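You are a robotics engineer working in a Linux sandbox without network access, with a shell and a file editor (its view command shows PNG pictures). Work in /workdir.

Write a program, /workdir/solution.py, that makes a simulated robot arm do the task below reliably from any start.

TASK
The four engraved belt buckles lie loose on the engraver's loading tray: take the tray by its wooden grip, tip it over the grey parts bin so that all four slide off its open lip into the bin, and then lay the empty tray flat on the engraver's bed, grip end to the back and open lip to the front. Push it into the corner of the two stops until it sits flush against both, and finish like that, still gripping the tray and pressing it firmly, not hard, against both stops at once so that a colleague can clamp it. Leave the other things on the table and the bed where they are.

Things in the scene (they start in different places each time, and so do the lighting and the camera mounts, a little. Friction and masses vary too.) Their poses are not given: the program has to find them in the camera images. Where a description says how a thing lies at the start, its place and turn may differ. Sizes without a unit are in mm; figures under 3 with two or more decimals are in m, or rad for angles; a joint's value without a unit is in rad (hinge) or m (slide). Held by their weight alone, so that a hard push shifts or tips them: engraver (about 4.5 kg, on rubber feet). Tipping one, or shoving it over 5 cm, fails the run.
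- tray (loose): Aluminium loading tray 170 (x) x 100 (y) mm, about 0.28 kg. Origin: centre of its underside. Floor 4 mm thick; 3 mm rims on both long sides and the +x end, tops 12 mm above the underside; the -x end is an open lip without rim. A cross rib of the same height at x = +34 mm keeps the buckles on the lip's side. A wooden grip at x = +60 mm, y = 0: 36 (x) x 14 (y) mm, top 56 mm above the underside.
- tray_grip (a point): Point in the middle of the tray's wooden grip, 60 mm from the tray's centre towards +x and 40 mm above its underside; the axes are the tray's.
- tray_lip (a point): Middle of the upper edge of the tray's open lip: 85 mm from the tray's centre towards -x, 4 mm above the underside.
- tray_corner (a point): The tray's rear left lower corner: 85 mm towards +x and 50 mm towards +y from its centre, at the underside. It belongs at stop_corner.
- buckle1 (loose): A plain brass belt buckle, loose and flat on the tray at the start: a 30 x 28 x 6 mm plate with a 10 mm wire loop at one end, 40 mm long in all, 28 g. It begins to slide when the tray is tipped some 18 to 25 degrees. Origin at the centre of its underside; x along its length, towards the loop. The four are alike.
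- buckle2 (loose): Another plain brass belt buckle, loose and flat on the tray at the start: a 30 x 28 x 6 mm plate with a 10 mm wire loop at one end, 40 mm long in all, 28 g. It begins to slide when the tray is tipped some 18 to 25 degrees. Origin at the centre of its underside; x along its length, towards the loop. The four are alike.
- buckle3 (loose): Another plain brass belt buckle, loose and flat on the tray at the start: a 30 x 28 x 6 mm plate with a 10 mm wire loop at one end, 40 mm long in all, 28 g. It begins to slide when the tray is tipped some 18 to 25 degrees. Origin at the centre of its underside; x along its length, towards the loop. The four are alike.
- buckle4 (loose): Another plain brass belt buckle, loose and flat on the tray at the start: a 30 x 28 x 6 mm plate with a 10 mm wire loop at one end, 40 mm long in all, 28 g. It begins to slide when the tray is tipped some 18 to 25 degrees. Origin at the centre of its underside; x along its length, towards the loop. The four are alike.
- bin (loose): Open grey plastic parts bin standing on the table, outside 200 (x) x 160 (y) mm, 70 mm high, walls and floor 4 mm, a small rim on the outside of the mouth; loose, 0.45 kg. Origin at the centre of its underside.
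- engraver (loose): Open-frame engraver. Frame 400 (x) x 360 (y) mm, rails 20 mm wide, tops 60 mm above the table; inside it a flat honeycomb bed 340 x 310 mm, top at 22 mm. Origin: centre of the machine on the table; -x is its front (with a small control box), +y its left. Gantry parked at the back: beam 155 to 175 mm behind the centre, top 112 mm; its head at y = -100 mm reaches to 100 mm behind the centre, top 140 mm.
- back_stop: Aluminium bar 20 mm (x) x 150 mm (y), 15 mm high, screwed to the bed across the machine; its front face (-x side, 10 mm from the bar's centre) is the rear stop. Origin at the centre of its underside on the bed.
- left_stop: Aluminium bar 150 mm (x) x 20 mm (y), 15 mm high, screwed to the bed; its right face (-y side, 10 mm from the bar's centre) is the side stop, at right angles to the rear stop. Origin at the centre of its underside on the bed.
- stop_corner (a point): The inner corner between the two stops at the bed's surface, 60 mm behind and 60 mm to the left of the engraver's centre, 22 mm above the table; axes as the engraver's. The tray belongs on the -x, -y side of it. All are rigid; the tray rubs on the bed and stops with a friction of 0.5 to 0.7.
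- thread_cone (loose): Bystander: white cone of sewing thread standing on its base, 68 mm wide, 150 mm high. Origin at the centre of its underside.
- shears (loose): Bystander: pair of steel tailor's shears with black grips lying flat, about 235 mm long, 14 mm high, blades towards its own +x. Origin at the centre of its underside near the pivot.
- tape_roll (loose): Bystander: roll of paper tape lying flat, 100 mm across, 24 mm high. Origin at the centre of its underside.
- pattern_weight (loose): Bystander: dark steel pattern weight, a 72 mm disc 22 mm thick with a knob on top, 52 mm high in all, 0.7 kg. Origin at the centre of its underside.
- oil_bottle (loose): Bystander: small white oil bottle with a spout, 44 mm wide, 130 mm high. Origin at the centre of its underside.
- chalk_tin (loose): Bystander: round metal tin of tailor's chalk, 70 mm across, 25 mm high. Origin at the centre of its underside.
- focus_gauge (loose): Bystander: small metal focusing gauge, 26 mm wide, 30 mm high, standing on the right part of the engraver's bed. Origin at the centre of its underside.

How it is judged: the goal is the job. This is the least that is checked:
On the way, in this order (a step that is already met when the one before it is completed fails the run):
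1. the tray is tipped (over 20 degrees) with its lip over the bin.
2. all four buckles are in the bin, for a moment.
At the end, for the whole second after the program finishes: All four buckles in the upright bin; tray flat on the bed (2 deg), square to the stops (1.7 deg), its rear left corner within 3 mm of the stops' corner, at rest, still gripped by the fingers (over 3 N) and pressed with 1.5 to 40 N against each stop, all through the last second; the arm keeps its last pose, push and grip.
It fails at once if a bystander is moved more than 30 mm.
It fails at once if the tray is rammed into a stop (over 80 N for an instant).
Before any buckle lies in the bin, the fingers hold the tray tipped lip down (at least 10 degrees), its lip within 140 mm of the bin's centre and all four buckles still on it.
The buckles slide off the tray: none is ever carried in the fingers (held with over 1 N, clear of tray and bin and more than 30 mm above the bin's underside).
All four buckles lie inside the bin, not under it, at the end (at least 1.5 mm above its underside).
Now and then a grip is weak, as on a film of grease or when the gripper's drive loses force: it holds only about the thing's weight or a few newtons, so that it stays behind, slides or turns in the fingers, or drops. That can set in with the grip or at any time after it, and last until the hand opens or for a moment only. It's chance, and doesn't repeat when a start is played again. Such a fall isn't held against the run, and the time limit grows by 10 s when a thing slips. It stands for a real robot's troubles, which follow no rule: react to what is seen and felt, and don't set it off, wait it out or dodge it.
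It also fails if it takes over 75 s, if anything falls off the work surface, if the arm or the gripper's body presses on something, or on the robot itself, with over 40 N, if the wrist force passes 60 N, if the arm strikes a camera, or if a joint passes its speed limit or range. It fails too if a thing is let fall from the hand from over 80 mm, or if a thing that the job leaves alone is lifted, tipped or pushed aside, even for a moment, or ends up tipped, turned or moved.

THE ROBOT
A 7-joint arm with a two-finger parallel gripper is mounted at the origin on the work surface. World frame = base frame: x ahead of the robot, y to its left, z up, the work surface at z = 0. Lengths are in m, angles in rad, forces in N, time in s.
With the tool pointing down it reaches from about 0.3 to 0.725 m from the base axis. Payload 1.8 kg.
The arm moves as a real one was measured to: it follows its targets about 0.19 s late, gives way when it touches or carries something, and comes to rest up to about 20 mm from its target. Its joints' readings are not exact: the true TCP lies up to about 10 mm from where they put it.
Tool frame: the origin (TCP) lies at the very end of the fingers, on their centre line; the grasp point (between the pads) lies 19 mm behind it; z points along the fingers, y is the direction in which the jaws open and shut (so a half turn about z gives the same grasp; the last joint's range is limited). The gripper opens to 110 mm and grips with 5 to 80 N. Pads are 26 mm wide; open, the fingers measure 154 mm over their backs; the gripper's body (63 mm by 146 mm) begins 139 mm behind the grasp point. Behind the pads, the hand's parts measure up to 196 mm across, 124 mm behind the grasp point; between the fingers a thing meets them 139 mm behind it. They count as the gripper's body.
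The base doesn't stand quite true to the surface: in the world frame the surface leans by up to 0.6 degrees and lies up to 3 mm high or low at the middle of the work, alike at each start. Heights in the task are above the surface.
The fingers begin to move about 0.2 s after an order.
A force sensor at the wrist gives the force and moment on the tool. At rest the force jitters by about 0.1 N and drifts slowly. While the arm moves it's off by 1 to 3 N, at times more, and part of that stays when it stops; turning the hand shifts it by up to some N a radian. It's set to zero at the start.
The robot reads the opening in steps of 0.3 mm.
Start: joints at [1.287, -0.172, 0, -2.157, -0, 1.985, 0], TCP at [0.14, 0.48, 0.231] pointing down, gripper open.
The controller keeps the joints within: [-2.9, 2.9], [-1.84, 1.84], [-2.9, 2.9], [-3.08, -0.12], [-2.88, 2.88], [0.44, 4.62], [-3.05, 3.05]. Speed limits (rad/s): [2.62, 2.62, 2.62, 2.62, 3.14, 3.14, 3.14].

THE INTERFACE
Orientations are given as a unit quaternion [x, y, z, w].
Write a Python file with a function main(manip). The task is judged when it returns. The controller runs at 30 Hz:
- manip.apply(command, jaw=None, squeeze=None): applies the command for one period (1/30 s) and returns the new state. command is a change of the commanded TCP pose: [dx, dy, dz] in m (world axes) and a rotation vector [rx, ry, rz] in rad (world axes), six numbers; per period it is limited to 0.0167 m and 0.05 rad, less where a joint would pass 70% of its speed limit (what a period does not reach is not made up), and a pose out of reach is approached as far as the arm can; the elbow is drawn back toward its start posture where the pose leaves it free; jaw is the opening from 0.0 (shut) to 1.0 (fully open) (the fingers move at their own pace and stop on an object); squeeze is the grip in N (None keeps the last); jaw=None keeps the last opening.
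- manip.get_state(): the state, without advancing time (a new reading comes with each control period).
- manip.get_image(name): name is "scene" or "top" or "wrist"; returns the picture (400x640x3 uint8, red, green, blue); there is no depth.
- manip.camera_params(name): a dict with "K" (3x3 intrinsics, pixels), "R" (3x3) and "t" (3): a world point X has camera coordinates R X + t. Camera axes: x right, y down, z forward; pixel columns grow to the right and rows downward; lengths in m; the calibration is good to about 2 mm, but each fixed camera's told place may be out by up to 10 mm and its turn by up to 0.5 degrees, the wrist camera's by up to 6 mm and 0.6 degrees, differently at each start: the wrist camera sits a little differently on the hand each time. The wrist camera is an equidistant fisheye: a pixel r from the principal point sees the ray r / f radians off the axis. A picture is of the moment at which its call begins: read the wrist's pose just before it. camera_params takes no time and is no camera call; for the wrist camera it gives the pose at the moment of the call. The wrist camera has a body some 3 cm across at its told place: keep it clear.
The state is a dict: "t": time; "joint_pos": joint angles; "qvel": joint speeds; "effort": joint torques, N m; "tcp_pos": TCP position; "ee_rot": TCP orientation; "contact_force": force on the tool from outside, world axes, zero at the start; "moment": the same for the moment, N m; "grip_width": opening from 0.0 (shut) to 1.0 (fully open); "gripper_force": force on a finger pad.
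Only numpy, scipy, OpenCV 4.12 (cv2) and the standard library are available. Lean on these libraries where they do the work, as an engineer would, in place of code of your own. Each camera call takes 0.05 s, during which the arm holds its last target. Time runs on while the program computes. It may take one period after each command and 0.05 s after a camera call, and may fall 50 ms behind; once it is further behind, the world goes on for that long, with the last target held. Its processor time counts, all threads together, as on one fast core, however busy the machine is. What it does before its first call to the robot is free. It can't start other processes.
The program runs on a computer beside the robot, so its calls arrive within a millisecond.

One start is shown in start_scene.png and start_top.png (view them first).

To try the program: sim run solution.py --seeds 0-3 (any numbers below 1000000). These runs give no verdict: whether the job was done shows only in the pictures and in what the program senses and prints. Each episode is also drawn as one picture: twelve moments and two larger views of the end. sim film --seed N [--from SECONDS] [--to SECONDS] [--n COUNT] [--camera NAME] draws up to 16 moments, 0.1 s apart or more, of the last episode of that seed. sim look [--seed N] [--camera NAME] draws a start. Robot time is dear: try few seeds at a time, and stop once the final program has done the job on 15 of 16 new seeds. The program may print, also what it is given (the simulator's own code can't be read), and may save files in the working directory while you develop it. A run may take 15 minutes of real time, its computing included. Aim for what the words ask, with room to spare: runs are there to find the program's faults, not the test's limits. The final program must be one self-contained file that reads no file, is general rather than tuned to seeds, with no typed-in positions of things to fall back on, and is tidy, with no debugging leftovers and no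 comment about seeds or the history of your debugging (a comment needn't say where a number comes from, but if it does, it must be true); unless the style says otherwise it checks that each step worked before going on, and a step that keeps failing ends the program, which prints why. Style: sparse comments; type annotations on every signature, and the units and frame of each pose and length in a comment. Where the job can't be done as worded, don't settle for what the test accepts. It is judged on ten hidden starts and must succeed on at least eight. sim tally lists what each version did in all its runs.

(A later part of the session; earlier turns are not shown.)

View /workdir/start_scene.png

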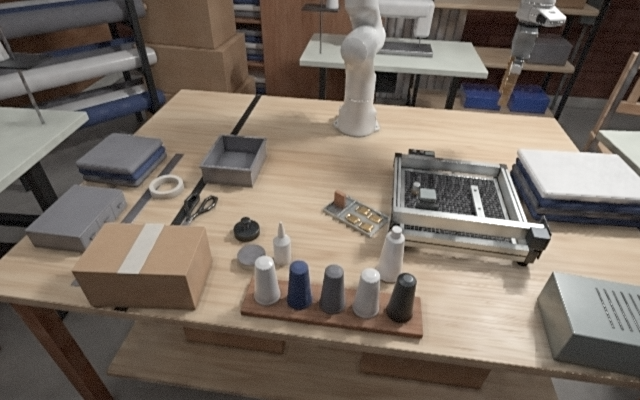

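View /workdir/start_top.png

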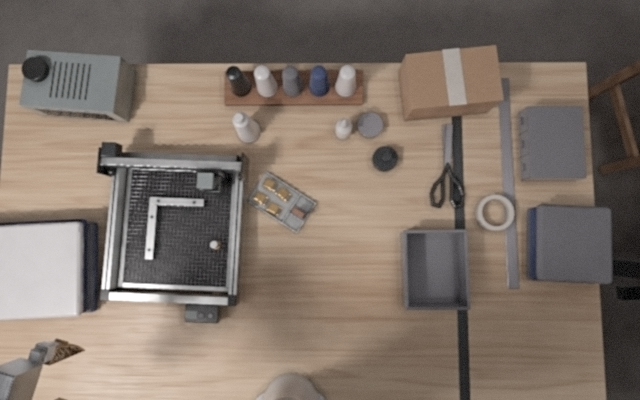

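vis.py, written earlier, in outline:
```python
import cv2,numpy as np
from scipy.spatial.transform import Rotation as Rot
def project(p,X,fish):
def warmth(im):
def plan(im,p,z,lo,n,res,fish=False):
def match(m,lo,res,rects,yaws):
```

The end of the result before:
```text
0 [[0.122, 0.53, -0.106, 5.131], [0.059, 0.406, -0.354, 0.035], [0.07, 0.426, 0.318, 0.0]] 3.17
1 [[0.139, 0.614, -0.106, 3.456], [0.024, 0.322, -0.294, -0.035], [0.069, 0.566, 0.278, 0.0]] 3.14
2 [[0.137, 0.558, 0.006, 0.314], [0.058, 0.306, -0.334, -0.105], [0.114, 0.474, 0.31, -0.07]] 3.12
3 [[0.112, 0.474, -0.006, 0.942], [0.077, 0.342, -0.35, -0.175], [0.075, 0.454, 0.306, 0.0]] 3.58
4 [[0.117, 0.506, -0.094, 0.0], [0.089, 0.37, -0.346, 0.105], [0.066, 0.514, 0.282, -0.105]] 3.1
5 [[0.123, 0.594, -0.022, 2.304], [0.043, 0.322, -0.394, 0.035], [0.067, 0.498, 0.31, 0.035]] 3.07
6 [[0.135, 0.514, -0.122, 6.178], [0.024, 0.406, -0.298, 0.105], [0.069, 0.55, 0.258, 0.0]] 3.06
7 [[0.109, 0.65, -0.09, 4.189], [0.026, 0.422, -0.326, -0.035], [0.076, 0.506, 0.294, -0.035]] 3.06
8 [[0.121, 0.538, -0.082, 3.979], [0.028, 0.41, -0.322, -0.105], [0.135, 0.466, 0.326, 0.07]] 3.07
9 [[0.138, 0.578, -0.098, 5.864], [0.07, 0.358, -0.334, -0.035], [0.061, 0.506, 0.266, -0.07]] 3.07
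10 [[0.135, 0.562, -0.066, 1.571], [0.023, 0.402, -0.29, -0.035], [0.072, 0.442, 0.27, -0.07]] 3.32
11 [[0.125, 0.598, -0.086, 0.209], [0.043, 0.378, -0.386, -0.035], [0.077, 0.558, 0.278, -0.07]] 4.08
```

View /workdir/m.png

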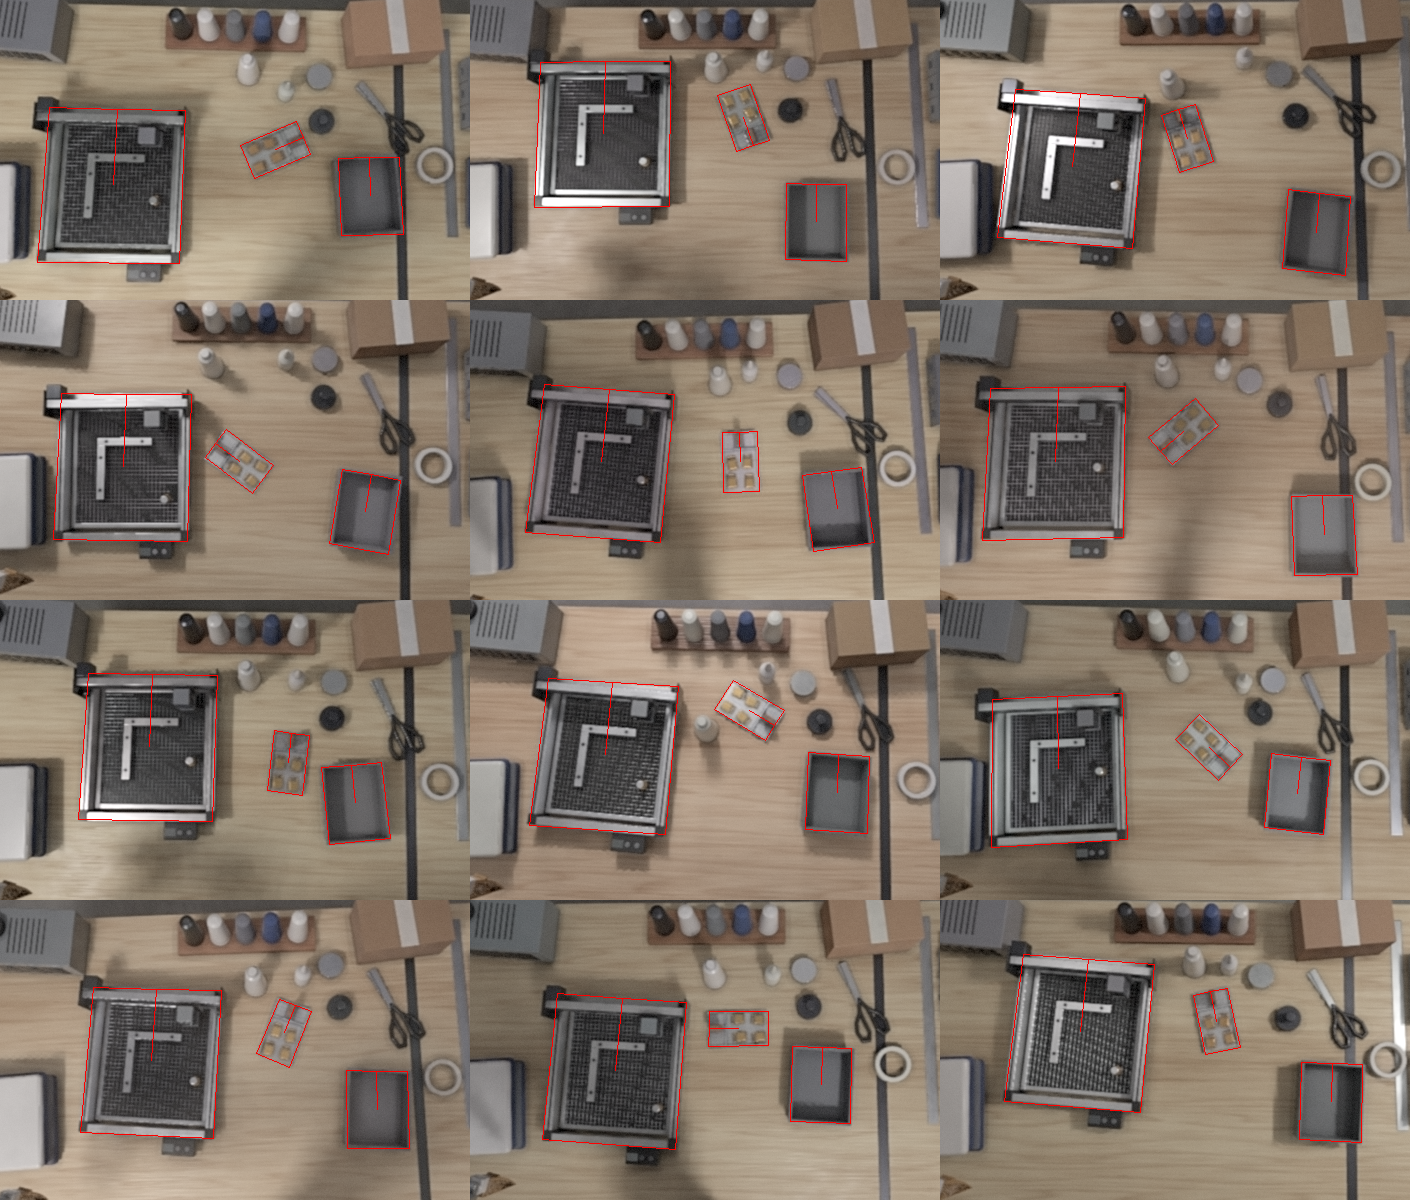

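```bash
cd /workdir; mkdir -p log; cat vis.py > probe2.py; cat >> probe2.py <<'E'
import pickle
def down(a): return Rot.from_euler('z',a)*Rot.from_euler('x',np.pi)
def main(manip):
    s=manip.get_state();L=[];I=[]
    c={'p':s['tcp_pos'].copy(),'a':1.287}
    def step(p,a,**k):
        s=manip.apply(np.r_[p-c['p'],0,0,a-c['a']],**k);c['p']=p;c['a']=a;L.append((dict(s),p,a));return s
    def go(p,a,T,w=.8,**k):
        p0,a0=c['p'],c['a'];n=int(T*30)
        for i in range(1,n+1):
            u=i/n;u=u**3*(10-15*u+6*u*u);step(p0+(np.array(p)-p0)*u,a0+(a-a0)*u,**k)
        for i in range(int(w*30)): s=step(c['p'],c['a'],**k)
        print(round(s['t'],1),'err',np.round((s['tcp_pos']-p)*1e3,1),np.degrees((Rot.from_quat(s['ee_rot'])*down(a).inv()).as_rotvec()).round(2),'F',s['contact_force'].round(2),'M',s['moment'].round(3),s['grip_width'],s['gripper_force'],s['joint_pos'].round(2))
    def snap():
        d={'s':manip.get_state()}
        for n in('wrist','top','scene'): d[n+'_p']=manip.camera_params(n);d[n]=manip.get_image(n)
        I.append(d)
    snap();t,b,e=coarse(I[0]['top'],I[0]['top_p'])
    go([e[1]+.03,e[2]+.01,.2],np.pi+e[3],3);snap()
    a=(t[3]+np.pi+np.pi)%(2*np.pi)-np.pi
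    g=np.array(t[1:3])+.06*np.array([np.cos(t[3]),np.sin(t[3])])
    go([*g,.2],a,3,jaw=.55);snap()
    go([*g,.09],a,1.2);snap()
    go([*g,.025],a,1.2);snap()
    go([*g,.025],a,.1,w=1.2,jaw=0,squeeze=60);snap()
    go([*g,.06],a,1);snap()
    go([*g,.12],a,1);snap()
    go([b[1],b[2]+.16,.12],a,1.5);snap()
    pickle.dump((L,I),open('/workdir/log/probe.pkl','wb'))
E
sim run probe2.py --seeds 1; python3 -c "
import pickle,cv2,numpy as np
L,I=pickle.load(open('log/probe.pkl','rb'))
o=[d['wrist'][...,::-1] for d in I[1:9]]
cv2.imwrite('m.png',np.vstack([np.hstack(o[i:i+2]) for i in (0,2,4,6)]))"
```

View /workdir/m.png

```text
seed 1: ran (23.33 s, 1.88 s of it while the program computed)
  peaks (forces smoothed over 0.04 s; joint_speed as a share of its limit): {'wrist_N': 5.88, 'joint_speed': 0.5}
  printed:
    5.8 err [-6.1 -5.8 -3.1] [-1.02  0.19 -0.95] F [0.   2.01 0.41] M [-0.03  -0.1   -0.035] 0.9995113122171946 0.0 [ 0.87  0.03 -0.25 -2.02 -0.01  2.03 -2.5 ]
    9.8 err [-3.8  0.2 -4.4] [-0.2  -0.05  1.26] F [0.44 0.85 0.3 ] M [-0.11  -0.03  -0.008] 0.549420814479638 0.0 [ 0.01  0.07 -0.3  -1.97  0.02  2.04 -2.31]
    11.9 err [-4.7 -0.2 -3.2] [-0.04  1.42  0.87] F [0.7  0.37 0.01] M [-0.115 -0.086 -0.011] 0.549420814479638 0.0 [-0.14  0.22 -0.15 -2.06  0.03  2.26 -2.31]
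    14.1 err [-4.7  0.7 -1.7] [0.15 1.27 0.9 ] F [ 0.76  1.09 -0.  ] M [-0.118 -0.078 -0.014] 0.549420814479638 0.0 [-0.2   0.32 -0.08 -2.1   0.03  2.4  -2.31]
    15.5 err [-3.   1.2 -0.9] [0.42 0.91 0.8 ] F [0.12 0.63 0.88] M [-0.105 -0.135 -0.015] 0.10243438914027149 59.220366991580704 [-0.22  0.32 -0.06 -2.1   0.03  2.4  -2.31]
    17.5 err [  0.7   2.6 -16.1] [0.56 0.02 0.83] F [ 0.56  0.95 -4.24] M [-0.318 -0.128 -0.012] 0.10243438914027149 59.33933925367455 [-0.24  0.28 -0.05 -2.1   0.03  2.38 -2.31]
    19.4 err [  1.    3.6 -14.7] [ 0.81 -0.01  0.87] F [ 0.8   0.28 -4.22] M [-0.324 -0.115 -0.015] 0.05897737556561086 60.092261518814276 [-0.25  0.18 -0.04 -2.06  0.03  2.24 -2.3 ]
    21.9 err [ -1.8   6.4 -10.9] [ 1.42  1.85 -1.27] F [ 0.73  0.93 -4.04] M [-0.364 -0.216 -0.022] 0.05897737556561086 60.09420400781835 [-0.36 -0.16 -0.08 -2.47 -0.    2.27 -2.4 ]
seed 1 drawn, picture: /workdir/pics/film_13_1.png
1 run
```

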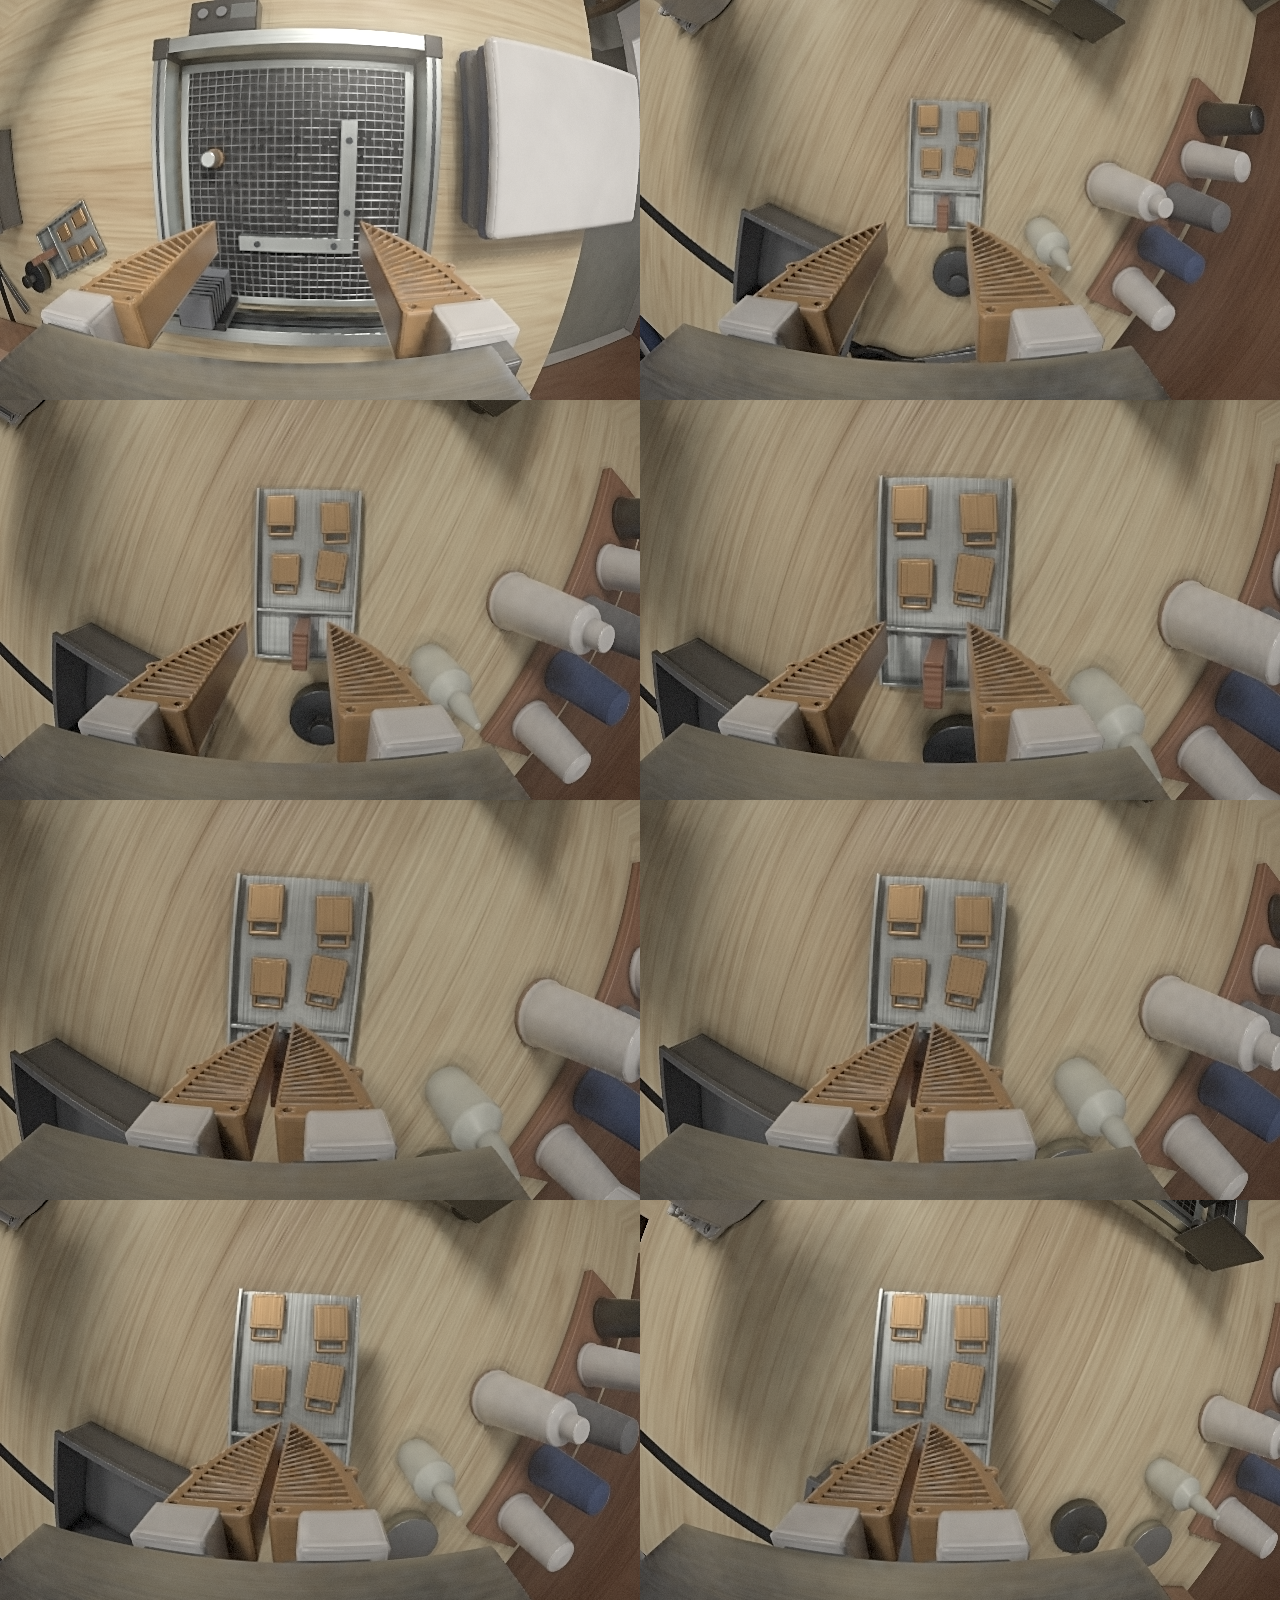

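```bash
cd /workdir; python3 -c "import matplotlib; print(matplotlib.__version__)"; python3 -c "
import pickle,cv2,numpy as np
np.set_printoptions(suppress=True,linewidth=200)
L,I=pickle.load(open('log/probe.pkl','rb'))
for s,p,a in L[::2]:
  if 14<s['t']<20: print(round(s['t'],2),(p*1e3).round(1),(s['tcp_pos']*1e3).round(1),s['contact_force'].round(2),s['moment'].round(3),round(s['grip_width']*110,1),round(s['gripper_force'],1))
"; sim film --seed 1 --from 15 --to 20 --n 6 --camera scene
```

View /workdir/pics/film_13_1.png

```text
14.05 [ 554.4 -160.8   25. ] [ 549.6 -160.1   23.3] [0.76 1.   0.01] [-0.114 -0.084 -0.012] 60.4 0.0
14.27 [ 554.4 -160.8   25. ] [ 549.7 -159.9   23.2] [ 0.77  1.03 -0.04] [-0.118 -0.082 -0.012] 60.4 0.0
14.33 [ 554.4 -160.8   25. ] [ 549.7 -159.9   23.2] [ 0.69  0.91 -0.04] [-0.121 -0.083 -0.013] 60.4 0.0
14.4 [ 554.4 -160.8   25. ] [ 549.7 -159.8   23.2] [0.6  1.07 0.01] [-0.121 -0.075 -0.013] 60.4 0.0
14.47 [ 554.4 -160.8   25. ] [ 549.8 -159.8   23.2] [ 0.53  1.2  -0.22] [-0.123 -0.081 -0.018] 55.7 0.0
14.53 [ 554.4 -160.8   25. ] [ 549.8 -159.7   23.2] [ 0.53  1.09 -0.2 ] [-0.125 -0.089 -0.011] 34.5 0.0
14.6 [ 554.4 -160.8   25. ] [ 550.7 -159.5   23.3] [-4.69  0.26 11.83] [-0.543  0.856 -0.075] 11.6 59.7
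14.67 [ 554.4 -160.8   25. ] [ 551.5 -159.6   24.3] [ 0.84  0.46 -0.06] [-0.246 -0.233 -0.019] 11.3 59.2
14.73 [ 554.4 -160.8   25. ] [ 551.5 -159.7   24.2] [0.64 1.1  0.02] [ 0.029 -0.281 -0.028] 11.3 59.2
14.8 [ 554.4 -160.8   25. ] [ 551.5 -159.6   24.2] [0.62 1.   0.29] [ 0.022 -0.26  -0.027] 11.3 59.2
14.87 [ 554.4 -160.8   25. ] [ 551.5 -159.6   24.2] [0.47 0.95 0.41] [-0.004 -0.23  -0.015] 11.3 59.2
14.93 [ 554.4 -160.8   25. ] [ 551.5 -159.6   24.2] [0.38 1.03 0.57] [-0.022 -0.225 -0.013] 11.3 59.2
15.0 [ 554.4 -160.8   25. ] [ 551.5 -159.6   24.2] [0.51 0.81 0.7 ] [-0.021 -0.217 -0.018] 11.3 59.2
15.07 [ 554.4 -160.8   25. ] [ 551.5 -159.6   24.2] [0.37 0.88 0.73] [-0.037 -0.204 -0.018] 11.3 59.2
15.13 [ 554.4 -160.8   25. ] [ 551.5 -159.6   24.2] [0.33 0.73 0.84] [-0.037 -0.19  -0.006] 11.3 59.2
15.2 [ 554.4 -160.8   25. ] [ 551.5 -159.6   24.1] [0.34 0.64 0.72] [-0.057 -0.19  -0.017] 11.3 59.2
15.27 [ 554.4 -160.8   25. ] [ 551.5 -159.6   24.1] [0.14 0.83 0.84] [-0.077 -0.172 -0.013] 11.3 59.2
15.33 [ 554.4 -160.8   25. ] [ 551.4 -159.6   24.1] [0.17 0.67 0.74] [-0.075 -0.157 -0.011] 11.3 59.2
15.4 [ 554.4 -160.8   25. ] [ 551.4 -159.6   24.1] [0.29 0.71 0.85] [-0.089 -0.15  -0.012] 11.3 59.2
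15.47 [ 554.4 -160.8   25. ] [ 551.4 -159.6   24.1] [0.2  0.56 0.95] [-0.094 -0.138 -0.009] 11.3 59.2
15.53 [ 554.4 -160.8   25. ] [ 551.4 -159.6   24.1] [0.12 0.63 0.88] [-0.105 -0.135 -0.015] 11.3 59.2
15.75 [ 554.4 -160.8   25.1] [ 551.4 -159.6   24.1] [-0.12  0.61  0.96] [-0.118 -0.112 -0.002] 11.3 59.2
15.82 [ 554.4 -160.8   25.7] [ 551.4 -159.6   24.1] [0.01 0.51 0.9 ] [-0.133 -0.107  0.001] 11.3 59.2
15.88 [ 554.4 -160.8   27. ] [ 551.4 -159.6   24.1] [-0.17  0.51  1.02] [-0.137 -0.104 -0.007] 11.3 59.2
15.95 [ 554.4 -160.8   29.3] [ 551.4 -159.6   24.1] [-0.19  0.48  0.98] [-0.146 -0.096 -0.002] 11.3 59.2
16.02 [ 554.4 -160.8   32.3] [ 551.4 -159.6   24.1] [-0.17  0.46  1.14] [-0.152 -0.093  0.003] 11.3 59.2
16.08 [ 554.4 -160.8   36.1] [ 551.4 -159.6   24.1] [-0.03  0.31  0.3 ] [-0.17  -0.142 -0.011] 11.3 59.2
16.15 [ 554.4 -160.8   40.3] [ 551.5 -159.6   24.3] [ 0.53  0.27 -1.45] [-0.238 -0.247 -0.01 ] 11.3 59.2
16.22 [ 554.4 -160.8   44.7] [ 551.7 -159.5   24.5] [ 0.16  0.29 -2.79] [-0.234 -0.149 -0.002] 11.3 59.3
16.28 [ 554.4 -160.8   48.9] [ 552.  -159.4   25. ] [ 0.21  0.93 -4.08] [-0.238 -0.115  0.001] 11.3 59.3
16.35 [ 554.4 -160.8   52.7] [ 552.6 -159.2   26.1] [ 0.37  0.34 -4.72] [-0.384 -0.201 -0.009] 11.3 59.3
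16.42 [ 554.4 -160.8   55.7] [ 553.7 -159.1   27.9] [ 0.49  0.65 -4.56] [-0.33  -0.177 -0.016] 11.3 59.3
16.48 [ 554.4 -160.8   58. ] [ 554.6 -159.    30.4] [ 0.33  0.59 -4.97] [-0.328 -0.191 -0.019] 11.3 59.3
16.55 [ 554.4 -160.8   59.3] [ 555.  -158.8   33.5] [ 0.47  0.84 -4.54] [-0.315 -0.162 -0.012] 11.3 59.3
16.62 [ 554.4 -160.8   59.9] [ 555.2 -158.7   36.7] [ 0.88  1.04 -3.96] [-0.304 -0.139 -0.015] 11.3 59.3
16.68 [ 554.4 -160.8   60. ] [ 555.2 -158.6   39.7] [ 0.5   0.7  -3.34] [-0.3   -0.124 -0.007] 11.3 59.3
16.75 [ 554.4 -160.8   60. ] [ 555.3 -158.5   42. ] [ 0.24  0.97 -3.53] [-0.31  -0.116 -0.011] 11.3 59.3
16.82 [ 554.4 -160.8   60. ] [ 555.3 -158.5   43.4] [ 0.34  0.8  -3.98] [-0.306 -0.115 -0.015] 11.3 59.3
16.88 [ 554.4 -160.8   60. ] [ 555.3 -158.5   44. ] [ 0.63  0.79 -3.99] [-0.315 -0.126 -0.014] 11.3 59.3
16.95 [ 554.4 -160.8   60. ] [ 555.3 -158.5   44. ] [ 0.41  0.75 -4.38] [-0.339 -0.122 -0.009] 11.3 59.3
17.02 [ 554.4 -160.8   60. ] [ 555.1 -158.5   43.9] [ 0.5   0.75 -4.43] [-0.335 -0.132 -0.009] 11.3 59.3
17.08 [ 554.4 -160.8   60. ] [ 555.1 -158.4   43.9] [ 0.46  0.7  -4.21] [-0.319 -0.126 -0.009] 11.3 59.3
17.15 [ 554.4 -160.8   60. ] [ 555.1 -158.4   43.9] [ 0.59  0.93 -4.2 ] [-0.322 -0.129 -0.016] 11.3 59.3
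17.22 [ 554.4 -160.8   60. ] [ 555.1 -158.3   43.9] [ 0.44  0.91 -4.19] [-0.321 -0.124 -0.018] 11.3 59.3
17.28 [ 554.4 -160.8   60. ] [ 555.1 -158.3   43.9] [ 0.59  0.9  -4.13] [-0.321 -0.124 -0.015] 11.3 59.3
17.35 [ 554.4 -160.8   60. ] [ 555.1 -158.2   43.9] [ 0.49  0.88 -4.44] [-0.326 -0.125 -0.015] 11.3 59.3
17.42 [ 554.4 -160.8   60. ] [ 555.1 -158.2   43.9] [ 0.45  0.94 -4.28] [-0.329 -0.124 -0.017] 11.3 59.3
17.48 [ 554.4 -160.8   60. ] [ 555.1 -158.2   43.9] [ 0.56  0.95 -4.24] [-0.318 -0.128 -0.012] 11.3 59.3
17.7 [ 554.4 -160.8   60.2] [ 555.1 -158.1   43.9] [ 0.55  0.98 -4.28] [-0.318 -0.118 -0.014] 11.3 59.3
17.77 [ 554.4 -160.8   61.2] [ 555.1 -158.1   43.9] [ 0.43  0.87 -4.24] [-0.329 -0.128 -0.013] 11.3 59.3
17.83 [ 554.4 -160.8   63.5] [ 555.1 -158.1   43.9] [ 0.49  1.05 -4.18] [-0.333 -0.129 -0.014] 11.3 59.3
17.9 [ 554.4 -160.8   67.3] [ 555.  -158.1   43.9] [ 0.7   1.03 -4.37] [-0.342 -0.143 -0.018] 11.3 59.3
17.97 [ 554.4 -160.8   72.6] [ 554.8 -158.    44.2] [ 0.58  1.06 -4.87] [-0.335 -0.139 -0.016] 11.3 59.3
18.03 [ 554.4 -160.8   79. ] [ 554.5 -157.8   45.6] [ 0.32  2.25 -3.7 ] [ 0.272 -0.026 -0.055] 9.9 59.9
18.1 [ 554.4 -160.8   86.3] [ 554.1 -157.3   48.6] [ 1.04  0.64 -5.92] [-0.506 -0.141 -0.002] 6.8 60.1
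18.17 [ 554.4 -160.8   93.7] [ 554.5 -157.7   53. ] [ 0.4   0.42 -5.13] [-0.46  -0.208 -0.01 ] 6.1 60.1
18.23 [ 554.4 -160.8  101. ] [ 555.  -157.9   59.1] [ 0.4   0.97 -4.39] [-0.241 -0.12  -0.007] 6.5 60.1
18.3 [ 554.4 -160.8  107.4] [ 555.3 -157.8   66.4] [ 1.02  1.19 -4.81] [-0.323 -0.133 -0.026] 6.5 60.1
18.37 [ 554.4 -160.8  112.7] [ 555.8 -157.8   74.6] [ 1.05  0.56 -4.76] [-0.323 -0.148 -0.016] 6.5 60.1
18.43 [ 554.4 -160.8  116.5] [ 556.3 -157.7   82.8] [ 0.78  0.7  -3.8 ] [-0.317 -0.142 -0.019] 6.5 60.1
18.5 [ 554.4 -160.8  118.8] [ 556.6 -157.6   90.4] [ 0.18  1.06 -3.07] [-0.304 -0.147 -0.015] 6.5 60.1
18.57 [ 554.4 -160.8  119.8] [ 556.7 -157.5   96.8] [ 0.07  0.23 -3.2 ] [-0.306 -0.126 -0.014] 6.5 60.1
18.63 [ 554.4 -160.8  120. ] [ 556.7 -157.4  101.4] [ 0.81  0.75 -3.29] [-0.301 -0.119 -0.01 ] 6.5 60.1
18.7 [ 554.4 -160.8  120. ] [ 556.5 -157.3  104.3] [ 0.82  0.67 -3.13] [-0.303 -0.115 -0.019] 6.5 60.1
18.77 [ 554.4 -160.8  120. ] [ 556.2 -157.3  105.4] [ 0.69  0.87 -3.69] [-0.31  -0.098 -0.012] 6.5 60.1
18.83 [ 554.4 -160.8  120. ] [ 556.  -157.3  105.4] [ 0.67  0.73 -4.72] [-0.319 -0.125 -0.016] 6.5 60.1
18.9 [ 554.4 -160.8  120. ] [ 555.6 -157.2  105.3] [ 0.81  0.36 -4.34] [-0.314 -0.13  -0.011] 6.5 60.1
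18.97 [ 554.4 -160.8  120. ] [ 555.5 -157.2  105.3] [ 0.81  0.36 -4.33] [-0.321 -0.121 -0.019] 6.5 60.1
19.03 [ 554.4 -160.8  120. ] [ 555.4 -157.2  105.3] [ 0.71  0.24 -4.09] [-0.316 -0.109 -0.013] 6.5 60.1
19.1 [ 554.4 -160.8  120. ] [ 555.4 -157.2  105.3] [ 0.81  0.42 -4.24] [-0.306 -0.103 -0.013] 6.5 60.1
19.17 [ 554.4 -160.8  120. ] [ 555.4 -157.2  105.3] [ 0.72  0.22 -4.21] [-0.323 -0.114 -0.021] 6.5 60.1
19.23 [ 554.4 -160.8  120. ] [ 555.4 -157.2  105.3] [ 0.81  0.23 -4.31] [-0.319 -0.115 -0.023] 6.5 60.1
19.3 [ 554.4 -160.8  120. ] [ 555.4 -157.2  105.3] [ 0.75  0.26 -4.24] [-0.316 -0.12  -0.012] 6.5 60.1
19.37 [ 554.4 -160.8  120. ] [ 555.4 -157.2  105.3] [ 0.79  0.18 -4.24] [-0.316 -0.121 -0.017] 6.5 60.1
19.43 [ 554.4 -160.8  120. ] [ 555.4 -157.2  105.3] [ 0.8   0.28 -4.22] [-0.324 -0.115 -0.015] 6.5 60.1
19.65 [ 554.3 -160.8  120. ] [ 555.4 -157.2  105.3] [ 0.88  0.25 -4.27] [-0.319 -0.116 -0.02 ] 6.5 60.1
19.72 [ 553.5 -161.   120. ] [ 555.4 -157.2  105.3] [ 0.68  0.31 -4.13] [-0.323 -0.116 -0.013] 6.5 60.1
19.78 [ 551.6 -161.5  120. ] [ 555.4 -157.2  105.3] [ 0.8   0.13 -4.13] [-0.309 -0.122 -0.015] 6.5 60.1
19.85 [ 548.1 -162.2  120. ] [ 555.3 -157.3  105.3] [ 0.83  0.28 -4.37] [-0.301 -0.128 -0.012] 6.5 60.1
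19.92 [ 543.1 -163.3  120. ] [ 555.1 -157.7  105.2] [ 0.87  0.46 -4.06] [-0.285 -0.137 -0.019] 6.5 60.1
19.98 [ 536.3 -164.9  120. ] [ 554.5 -158.5  105.1] [ 0.64  0.83 -4.05] [-0.273 -0.171 -0.019] 6.5 60.1
picture: /workdir/pics/part_0_1.png
Traceback (most recent call last):
  File "<string>", line 1, in <module>
    import matplotlib; print(matplotlib.__version__)
    ^^^^^^^^^^^^^^^^^
ModuleNotFoundError: No module named 'matplotlib'
```

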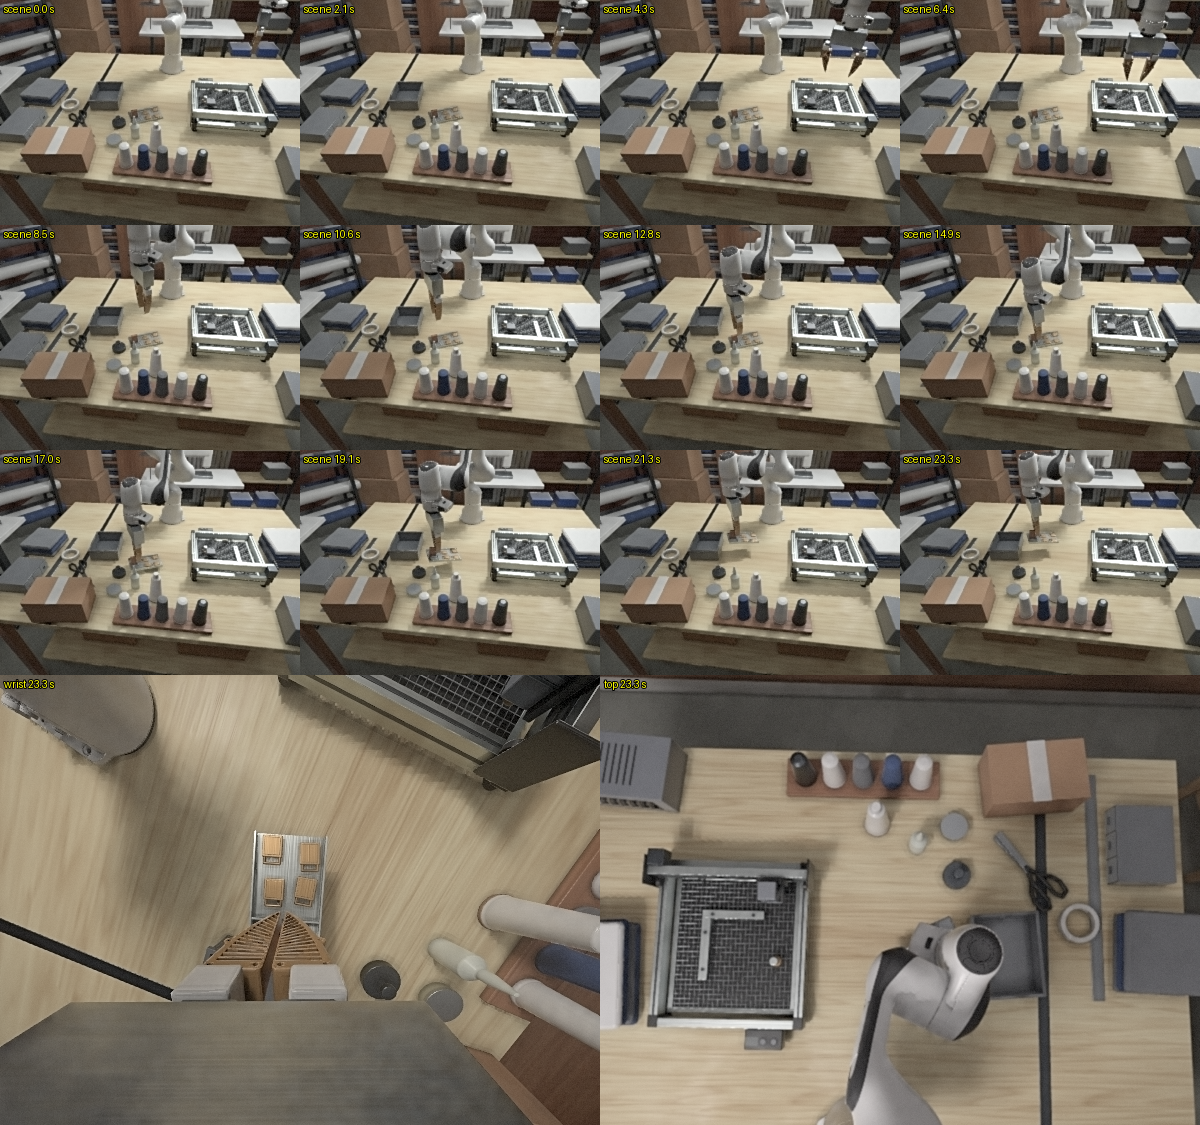

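```bash
cd /workdir; cat > t3.py <<'E'
import pickle,cv2,numpy as np
from scipy.spatial.transform import Rotation as Rot
np.set_printoptions(suppress=True,linewidth=200,precision=4)
L,I=pickle.load(open('log/probe.pkl','rb'))
def fk(q):
    a=[0,0,0,.0825,-.0825,0,.088];d=[.333,0,.316,0,.384,0,0];al=np.array([0,-1,1,1,-1,1,1])*np.pi/2
    T=np.eye(4)
    for i in range(7):
        A=np.eye(4);A[:3,:3]=Rot.from_euler('x',al[i]).as_matrix();A[0,3]=a[i]
        B=np.eye(4);B[:3,:3]=Rot.from_euler('z',q[i]).as_matrix();B[2,3]=d[i];T=T@A@B
    T[:3,3]+=.107*T[:3,2];return T
for d in I:
    s=d['s'];R=Rot.from_quat(s['ee_rot']).as_matrix();p=d['wrist_p'];T=fk(s['joint_pos'])
    print(R.T@(-p['R'].T@p['t']-s['tcp_pos']),Rot.from_matrix(R.T@p['R'].T).as_euler('zyx',degrees=True),R.T@(s['tcp_pos']-T[:3,3]))
t=np.array([s['t'] for s,_,_ in L]);P=np.array([s['tcp_pos'] for s,_,_ in L]);C=np.array([p for _,p,_ in L]);A=np.array([a for _,_,a in L])
Y=np.unwrap([np.arctan2(*Rot.from_quat(s['ee_rot']).as_matrix()[[1,0],0]) for s,_,_ in L])
m=t<14
for D in np.arange(.1,.32,.02):
    print(round(D,2),[np.std(np.interp(t-D,t,C[:,i])[m]-P[m,i]).round(4) for i in range(3)],np.std(np.interp(t-D,t,A)[m]-Y[m]).round(4))
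for i in range(0,330,6):
    s=L[i][0];print(round(t[i],2),1e3*(P[i]-[np.interp(t[i]-.2,t,C[:,k]) for k in range(3)]).round(4),np.degrees(Y[i]-np.interp(t[i]-.17,t,A)).round(1),s['contact_force'].round(1),s['moment'].round(2))
E
python3 t3.py
```

```text
[ 0.077   0.0168 -0.2213] [ 89.9979 -13.6302  -0.0213] [-0.     -0.      0.2413]
[ 0.077   0.0168 -0.2213] [ 89.9978 -13.6303  -0.0213] [0.     0.     0.2413]
[ 0.077   0.0168 -0.2213] [ 89.9977 -13.6302  -0.0214] [0.     0.     0.2413]
[ 0.077   0.0168 -0.2213] [ 89.9979 -13.6303  -0.0213] [0.     0.     0.2413]
[ 0.077   0.0168 -0.2213] [ 89.9979 -13.6304  -0.0213] [0.     0.     0.2413]
[ 0.077   0.0168 -0.2213] [ 89.9979 -13.6303  -0.0213] [0.     0.     0.2413]
[ 0.077   0.0168 -0.2213] [ 89.9977 -13.6304  -0.0215] [0.     0.     0.2413]
[ 0.077   0.0168 -0.2213] [ 89.9979 -13.6304  -0.0215] [0.     0.     0.2413]
[ 0.077   0.0168 -0.2213] [ 89.9979 -13.6303  -0.0213] [0.     0.     0.2413]
0.1 [np.float64(0.0066), np.float64(0.0089), np.float64(0.0049)] 0.0548
0.12 [np.float64(0.0057), np.float64(0.0073), np.float64(0.0042)] 0.0464
0.14 [np.float64(0.0049), np.float64(0.0057), np.float64(0.0035)] 0.0381
0.16 [np.float64(0.0042), np.float64(0.0043), np.float64(0.0028)] 0.0301
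0.18 [np.float64(0.0038), np.float64(0.0033), np.float64(0.0022)] 0.0227
0.2 [np.float64(0.0036), np.float64(0.003), np.float64(0.0017)] 0.0165
0.22 [np.float64(0.0038), np.float64(0.0037), np.float64(0.0015)] 0.0136
0.24 [np.float64(0.0043), np.float64(0.005), np.float64(0.0017)] 0.0158
0.26 [np.float64(0.0049), np.float64(0.0065), np.float64(0.0021)] 0.0216
0.28 [np.float64(0.0058), np.float64(0.0081), np.float64(0.0027)] 0.0289
0.3 [np.float64(0.0067), np.float64(0.0097), np.float64(0.0033)] 0.0369
2.07 [-0.  0.  0.] -0.0 [-0.2  0.1  0.1] [ 0. -0. -0.]
2.27 [-0.  0. -0.] -0.0 [-0.   0.   0.1] [ 0.01 -0.   -0.  ]
2.47 [-1.   0.5  0.1] -0.6 [-0.4  0.  -0. ] [0.01 0.04 0.01]
2.67 [-2.3  1.9  0.5] -1.1 [-0.4  0.5  0.7] [0.02 0.04 0.  ]
2.87 [-3.3  2.8  0. ] -1.4 [-0.1  1.1  0. ] [ 0.03  0.04 -0.01]
3.07 [-3.7  3.  -0.8] -1.9 [-0.8  0.6 -0.2] [0.03 0.02 0.  ]
3.27 [-2.6  1.8 -0.9] -2.3 [ 0.   1.1 -0.6] [ 0.02 -0.02  0.  ]
3.47 [-2.1  0.3  0.1] -2.6 [0.4 1.2 0.1] [-0.   -0.06 -0.01]
3.67 [-3.4 -1.7  1.2] -2.9 [-0.1  1.3 -0.6] [-0.03 -0.09 -0.01]
3.87 [-6.7 -4.6 -1.3] -3.0 [-0.1  1.2 -1.2] [-0.08 -0.11 -0.02]
4.07 [-8.4 -6.6 -2.5] -2.9 [0.8 2.5 0. ] [-0.09 -0.14 -0.02]
4.27 [-8.  -7.9 -2.2] -2.7 [1.5 1.3 0.1] [-0.07 -0.15 -0.02]
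4.47 [-7.3 -8.9 -2.2] -2.3 [ 0.6  1.8 -0.3] [-0.07 -0.16 -0.02]
4.67 [-7.1 -8.4 -2.7] -2.0 [ 1.   1.5 -0.6] [-0.05 -0.15 -0.03]
4.87 [-6.  -8.5 -3.1] -1.7 [0.8 1.8 0. ] [-0.06 -0.16 -0.03]
5.07 [-5.6 -7.7 -3.2] -1.3 [0.1 1.8 0.1] [-0.04 -0.14 -0.04]
5.27 [-5.9 -6.4 -3.1] -1.0 [0.2 2.5 0. ] [-0.01 -0.11 -0.04]
5.47 [-6.1 -5.8 -3.1] -0.9 [0.  2.2 0.3] [-0.03 -0.1  -0.04]
5.67 [-6.1 -5.9 -3.1] -1.0 [-0.1  2.   0.4] [-0.03 -0.1  -0.03]
6.02 [-6.1 -5.8 -3.2] -1.0 [-0.1  2.2  0.3] [-0.02 -0.1  -0.03]
6.22 [-6.1 -5.8 -3.2] -1.0 [-0.2  2.2  0.5] [-0.02 -0.09 -0.03]
6.42 [-5.3 -5.5 -3.2] -0.8 [-0.3  2.6  0.3] [ 0.01 -0.08 -0.03]
6.62 [-1.6 -3.9 -3.2] -0.3 [-0.3  2.8 -0.4] [ 0.03 -0.07 -0.03]
6.82 [ 4.5 -1.4 -4.3] 0.6 [ 0.1  3.2 -1.4] [ 0.06 -0.13 -0.04]
7.02 [ 6.5 -0.6 -6.2] 1.5 [ 0.1  2.3 -0.5] [ 0.04 -0.14 -0.04]
7.22 [ 6.  -1.  -5.3] 1.6 [ 0.6  2.7 -1. ] [-0.   -0.14 -0.04]
7.42 [ 4.7 -2.4 -3.9] 1.7 [ 0.3  1.7 -0.2] [-0.05 -0.15 -0.03]
7.62 [ 2.9 -3.9 -3.3] 1.8 [-0.4  1.2 -0.8] [-0.1  -0.14 -0.03]
7.82 [-0.2 -3.9 -3.3] 1.9 [-0.6  1.7  2. ] [-0.15 -0.16 -0.02]
8.02 [-7.6 -3.2 -2.9] 2.0 [-0.1  2.1  0.9] [-0.18 -0.09 -0.03]
8.22 [-11.8  -3.6  -1.2] 2.1 [ 0.7  1.6 -1.4] [-0.21 -0.07 -0.02]
8.42 [-11.3  -2.7  -1.3] 2.1 [0.8 0.6 1. ] [-0.18 -0.06 -0.01]
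8.62 [-9.2 -1.7 -2.8] 1.9 [ 0.8  1.3 -0.9] [-0.17 -0.07 -0.01]
8.82 [-7.4 -2.8 -3.8] 1.7 [ 0.7 -0.2  0.1] [-0.18 -0.05 -0.01]
9.02 [-5.8 -2.5 -4.1] 1.5 [ 0.6  0.4 -0.5] [-0.14 -0.05 -0.01]
9.22 [-4.6 -1.  -4.1] 1.4 [0.7 0.8 0.3] [-0.09 -0.03 -0.01]
9.42 [-4.1 -0.1 -4.1] 1.3 [0.4 1.1 0. ] [-0.1  -0.03 -0.01]
9.62 [-3.9  0.  -4.3] 1.3 [0.5 1.  0.2] [-0.11 -0.03 -0.02]
9.97 [-3.7  0.5 -4.4] 1.2 [ 0.2  0.8 -0.1] [-0.11 -0.03 -0.01]
10.17 [-3.6  0.7 -4.5] 1.2 [0.3 0.9 0.5] [-0.11 -0.03 -0.01]
10.37 [-4.5  0.9 -2.2] 1.2 [0.8 0.6 1. ] [-0.11 -0.05 -0.01]
10.57 [-4.5 -0.3  1.6] 1.2 [0.6 0.9 0.2] [-0.11 -0.06 -0.01]
10.77 [-4.4 -1.4 -0.1] 1.1 [-0.3  1.4 -0.3] [-0.1  -0.07 -0.01]
10.97 [-5.5 -1.3 -2.8] 0.9 [0.7 1.3 0.4] [-0.1  -0.09 -0.02]
11.17 [-6.1 -1.4 -3.4] 0.9 [ 0.6  0.6 -0.5] [-0.09 -0.09 -0.02]
11.37 [-5.3 -1.4 -2.7] 0.9 [0.7 0.7 0.3] [-0.1  -0.09 -0.01]
11.57 [-5.  -1.1 -2.9] 0.9 [ 0.7  0.6 -0.1] [-0.12 -0.09 -0.02]
11.77 [-4.8 -0.6 -3.1] 0.9 [ 0.7  0.7 -0.2] [-0.11 -0.1  -0.01]
12.12 [-4.6  0.1 -3.3] 0.9 [ 0.7  0.4 -0. ] [-0.12 -0.08 -0.02]
12.32 [-4.4  0.3 -3.4] 0.9 [0.6 0.4 0. ] [-0.12 -0.09 -0.01]
12.52 [-3.8  0.6 -0.8] 0.9 [0.3 0.9 1.5] [-0.11 -0.08 -0.01]
12.72 [-4.1  0.5  1.8] 0.9 [-0.1  0.1  1.5] [-0.12 -0.06 -0.01]
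12.92 [-5.1  0.2  0.7] 0.9 [1.3 0.9 0.8] [-0.12 -0.07 -0.01]
13.12 [-5.7 -0.1 -1.1] 0.9 [ 0.5  1.4 -0.1] [-0.11 -0.07 -0.01]
13.32 [-5.6 -0.2 -1.8] 0.9 [ 1.   1.4 -0.3] [-0.11 -0.09 -0.03]
```

```bash
cd /workdir; cat > t4.py <<'E'
from vis import *;import pickle
L,I=pickle.load(open('log/probe.pkl','rb'))
o=[cv2.resize(I[1]['wrist'][100:280,200:400,::-1],None,fx=4,fy=4,interpolation=cv2.INTER_CUBIC),cv2.resize(I[3]['wrist'][75:285,215:415,::-1],(800,840),interpolation=cv2.INTER_CUBIC)[:720]]
o2=[cv2.resize(I[4]['wrist'][60:320,180:420,::-1],(800,866),interpolation=cv2.INTER_CUBIC),cv2.cvtColor(cv2.resize(np.clip(warmth(I[4]['wrist'])[60:320,180:420]*1000,0,255).astype('u1'),(800,866),interpolation=cv2.INTER_CUBIC),cv2.COLOR_GRAY2BGR)]
cv2.imwrite('m.png',np.vstack([np.hstack(o),np.hstack(o2)]))
im=I[4]['wrist']
for n,(r,c) in dict(grip=(280,293),grip2=(255,296),buckle=(110,270),table=(100,150),finger=(300,220),finger2=(290,370),floor=(150,300)).items(): print(n,im[r-2:r+3,c-2:c+3].mean((0,1)))
E
python3 t4.py
```

View /workdir/m.png

```text
grip [113.76  83.56  67.36]
grip2 [117.56  90.56  75.72]
buckle [160.2  130.84  95.36]
table [162.72 147.12 120.2 ]
finger [89.76 72.72 52.  ]
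finger2 [117.84  94.2   69.4 ]
floor [135.08 135.2  129.8 ]
```

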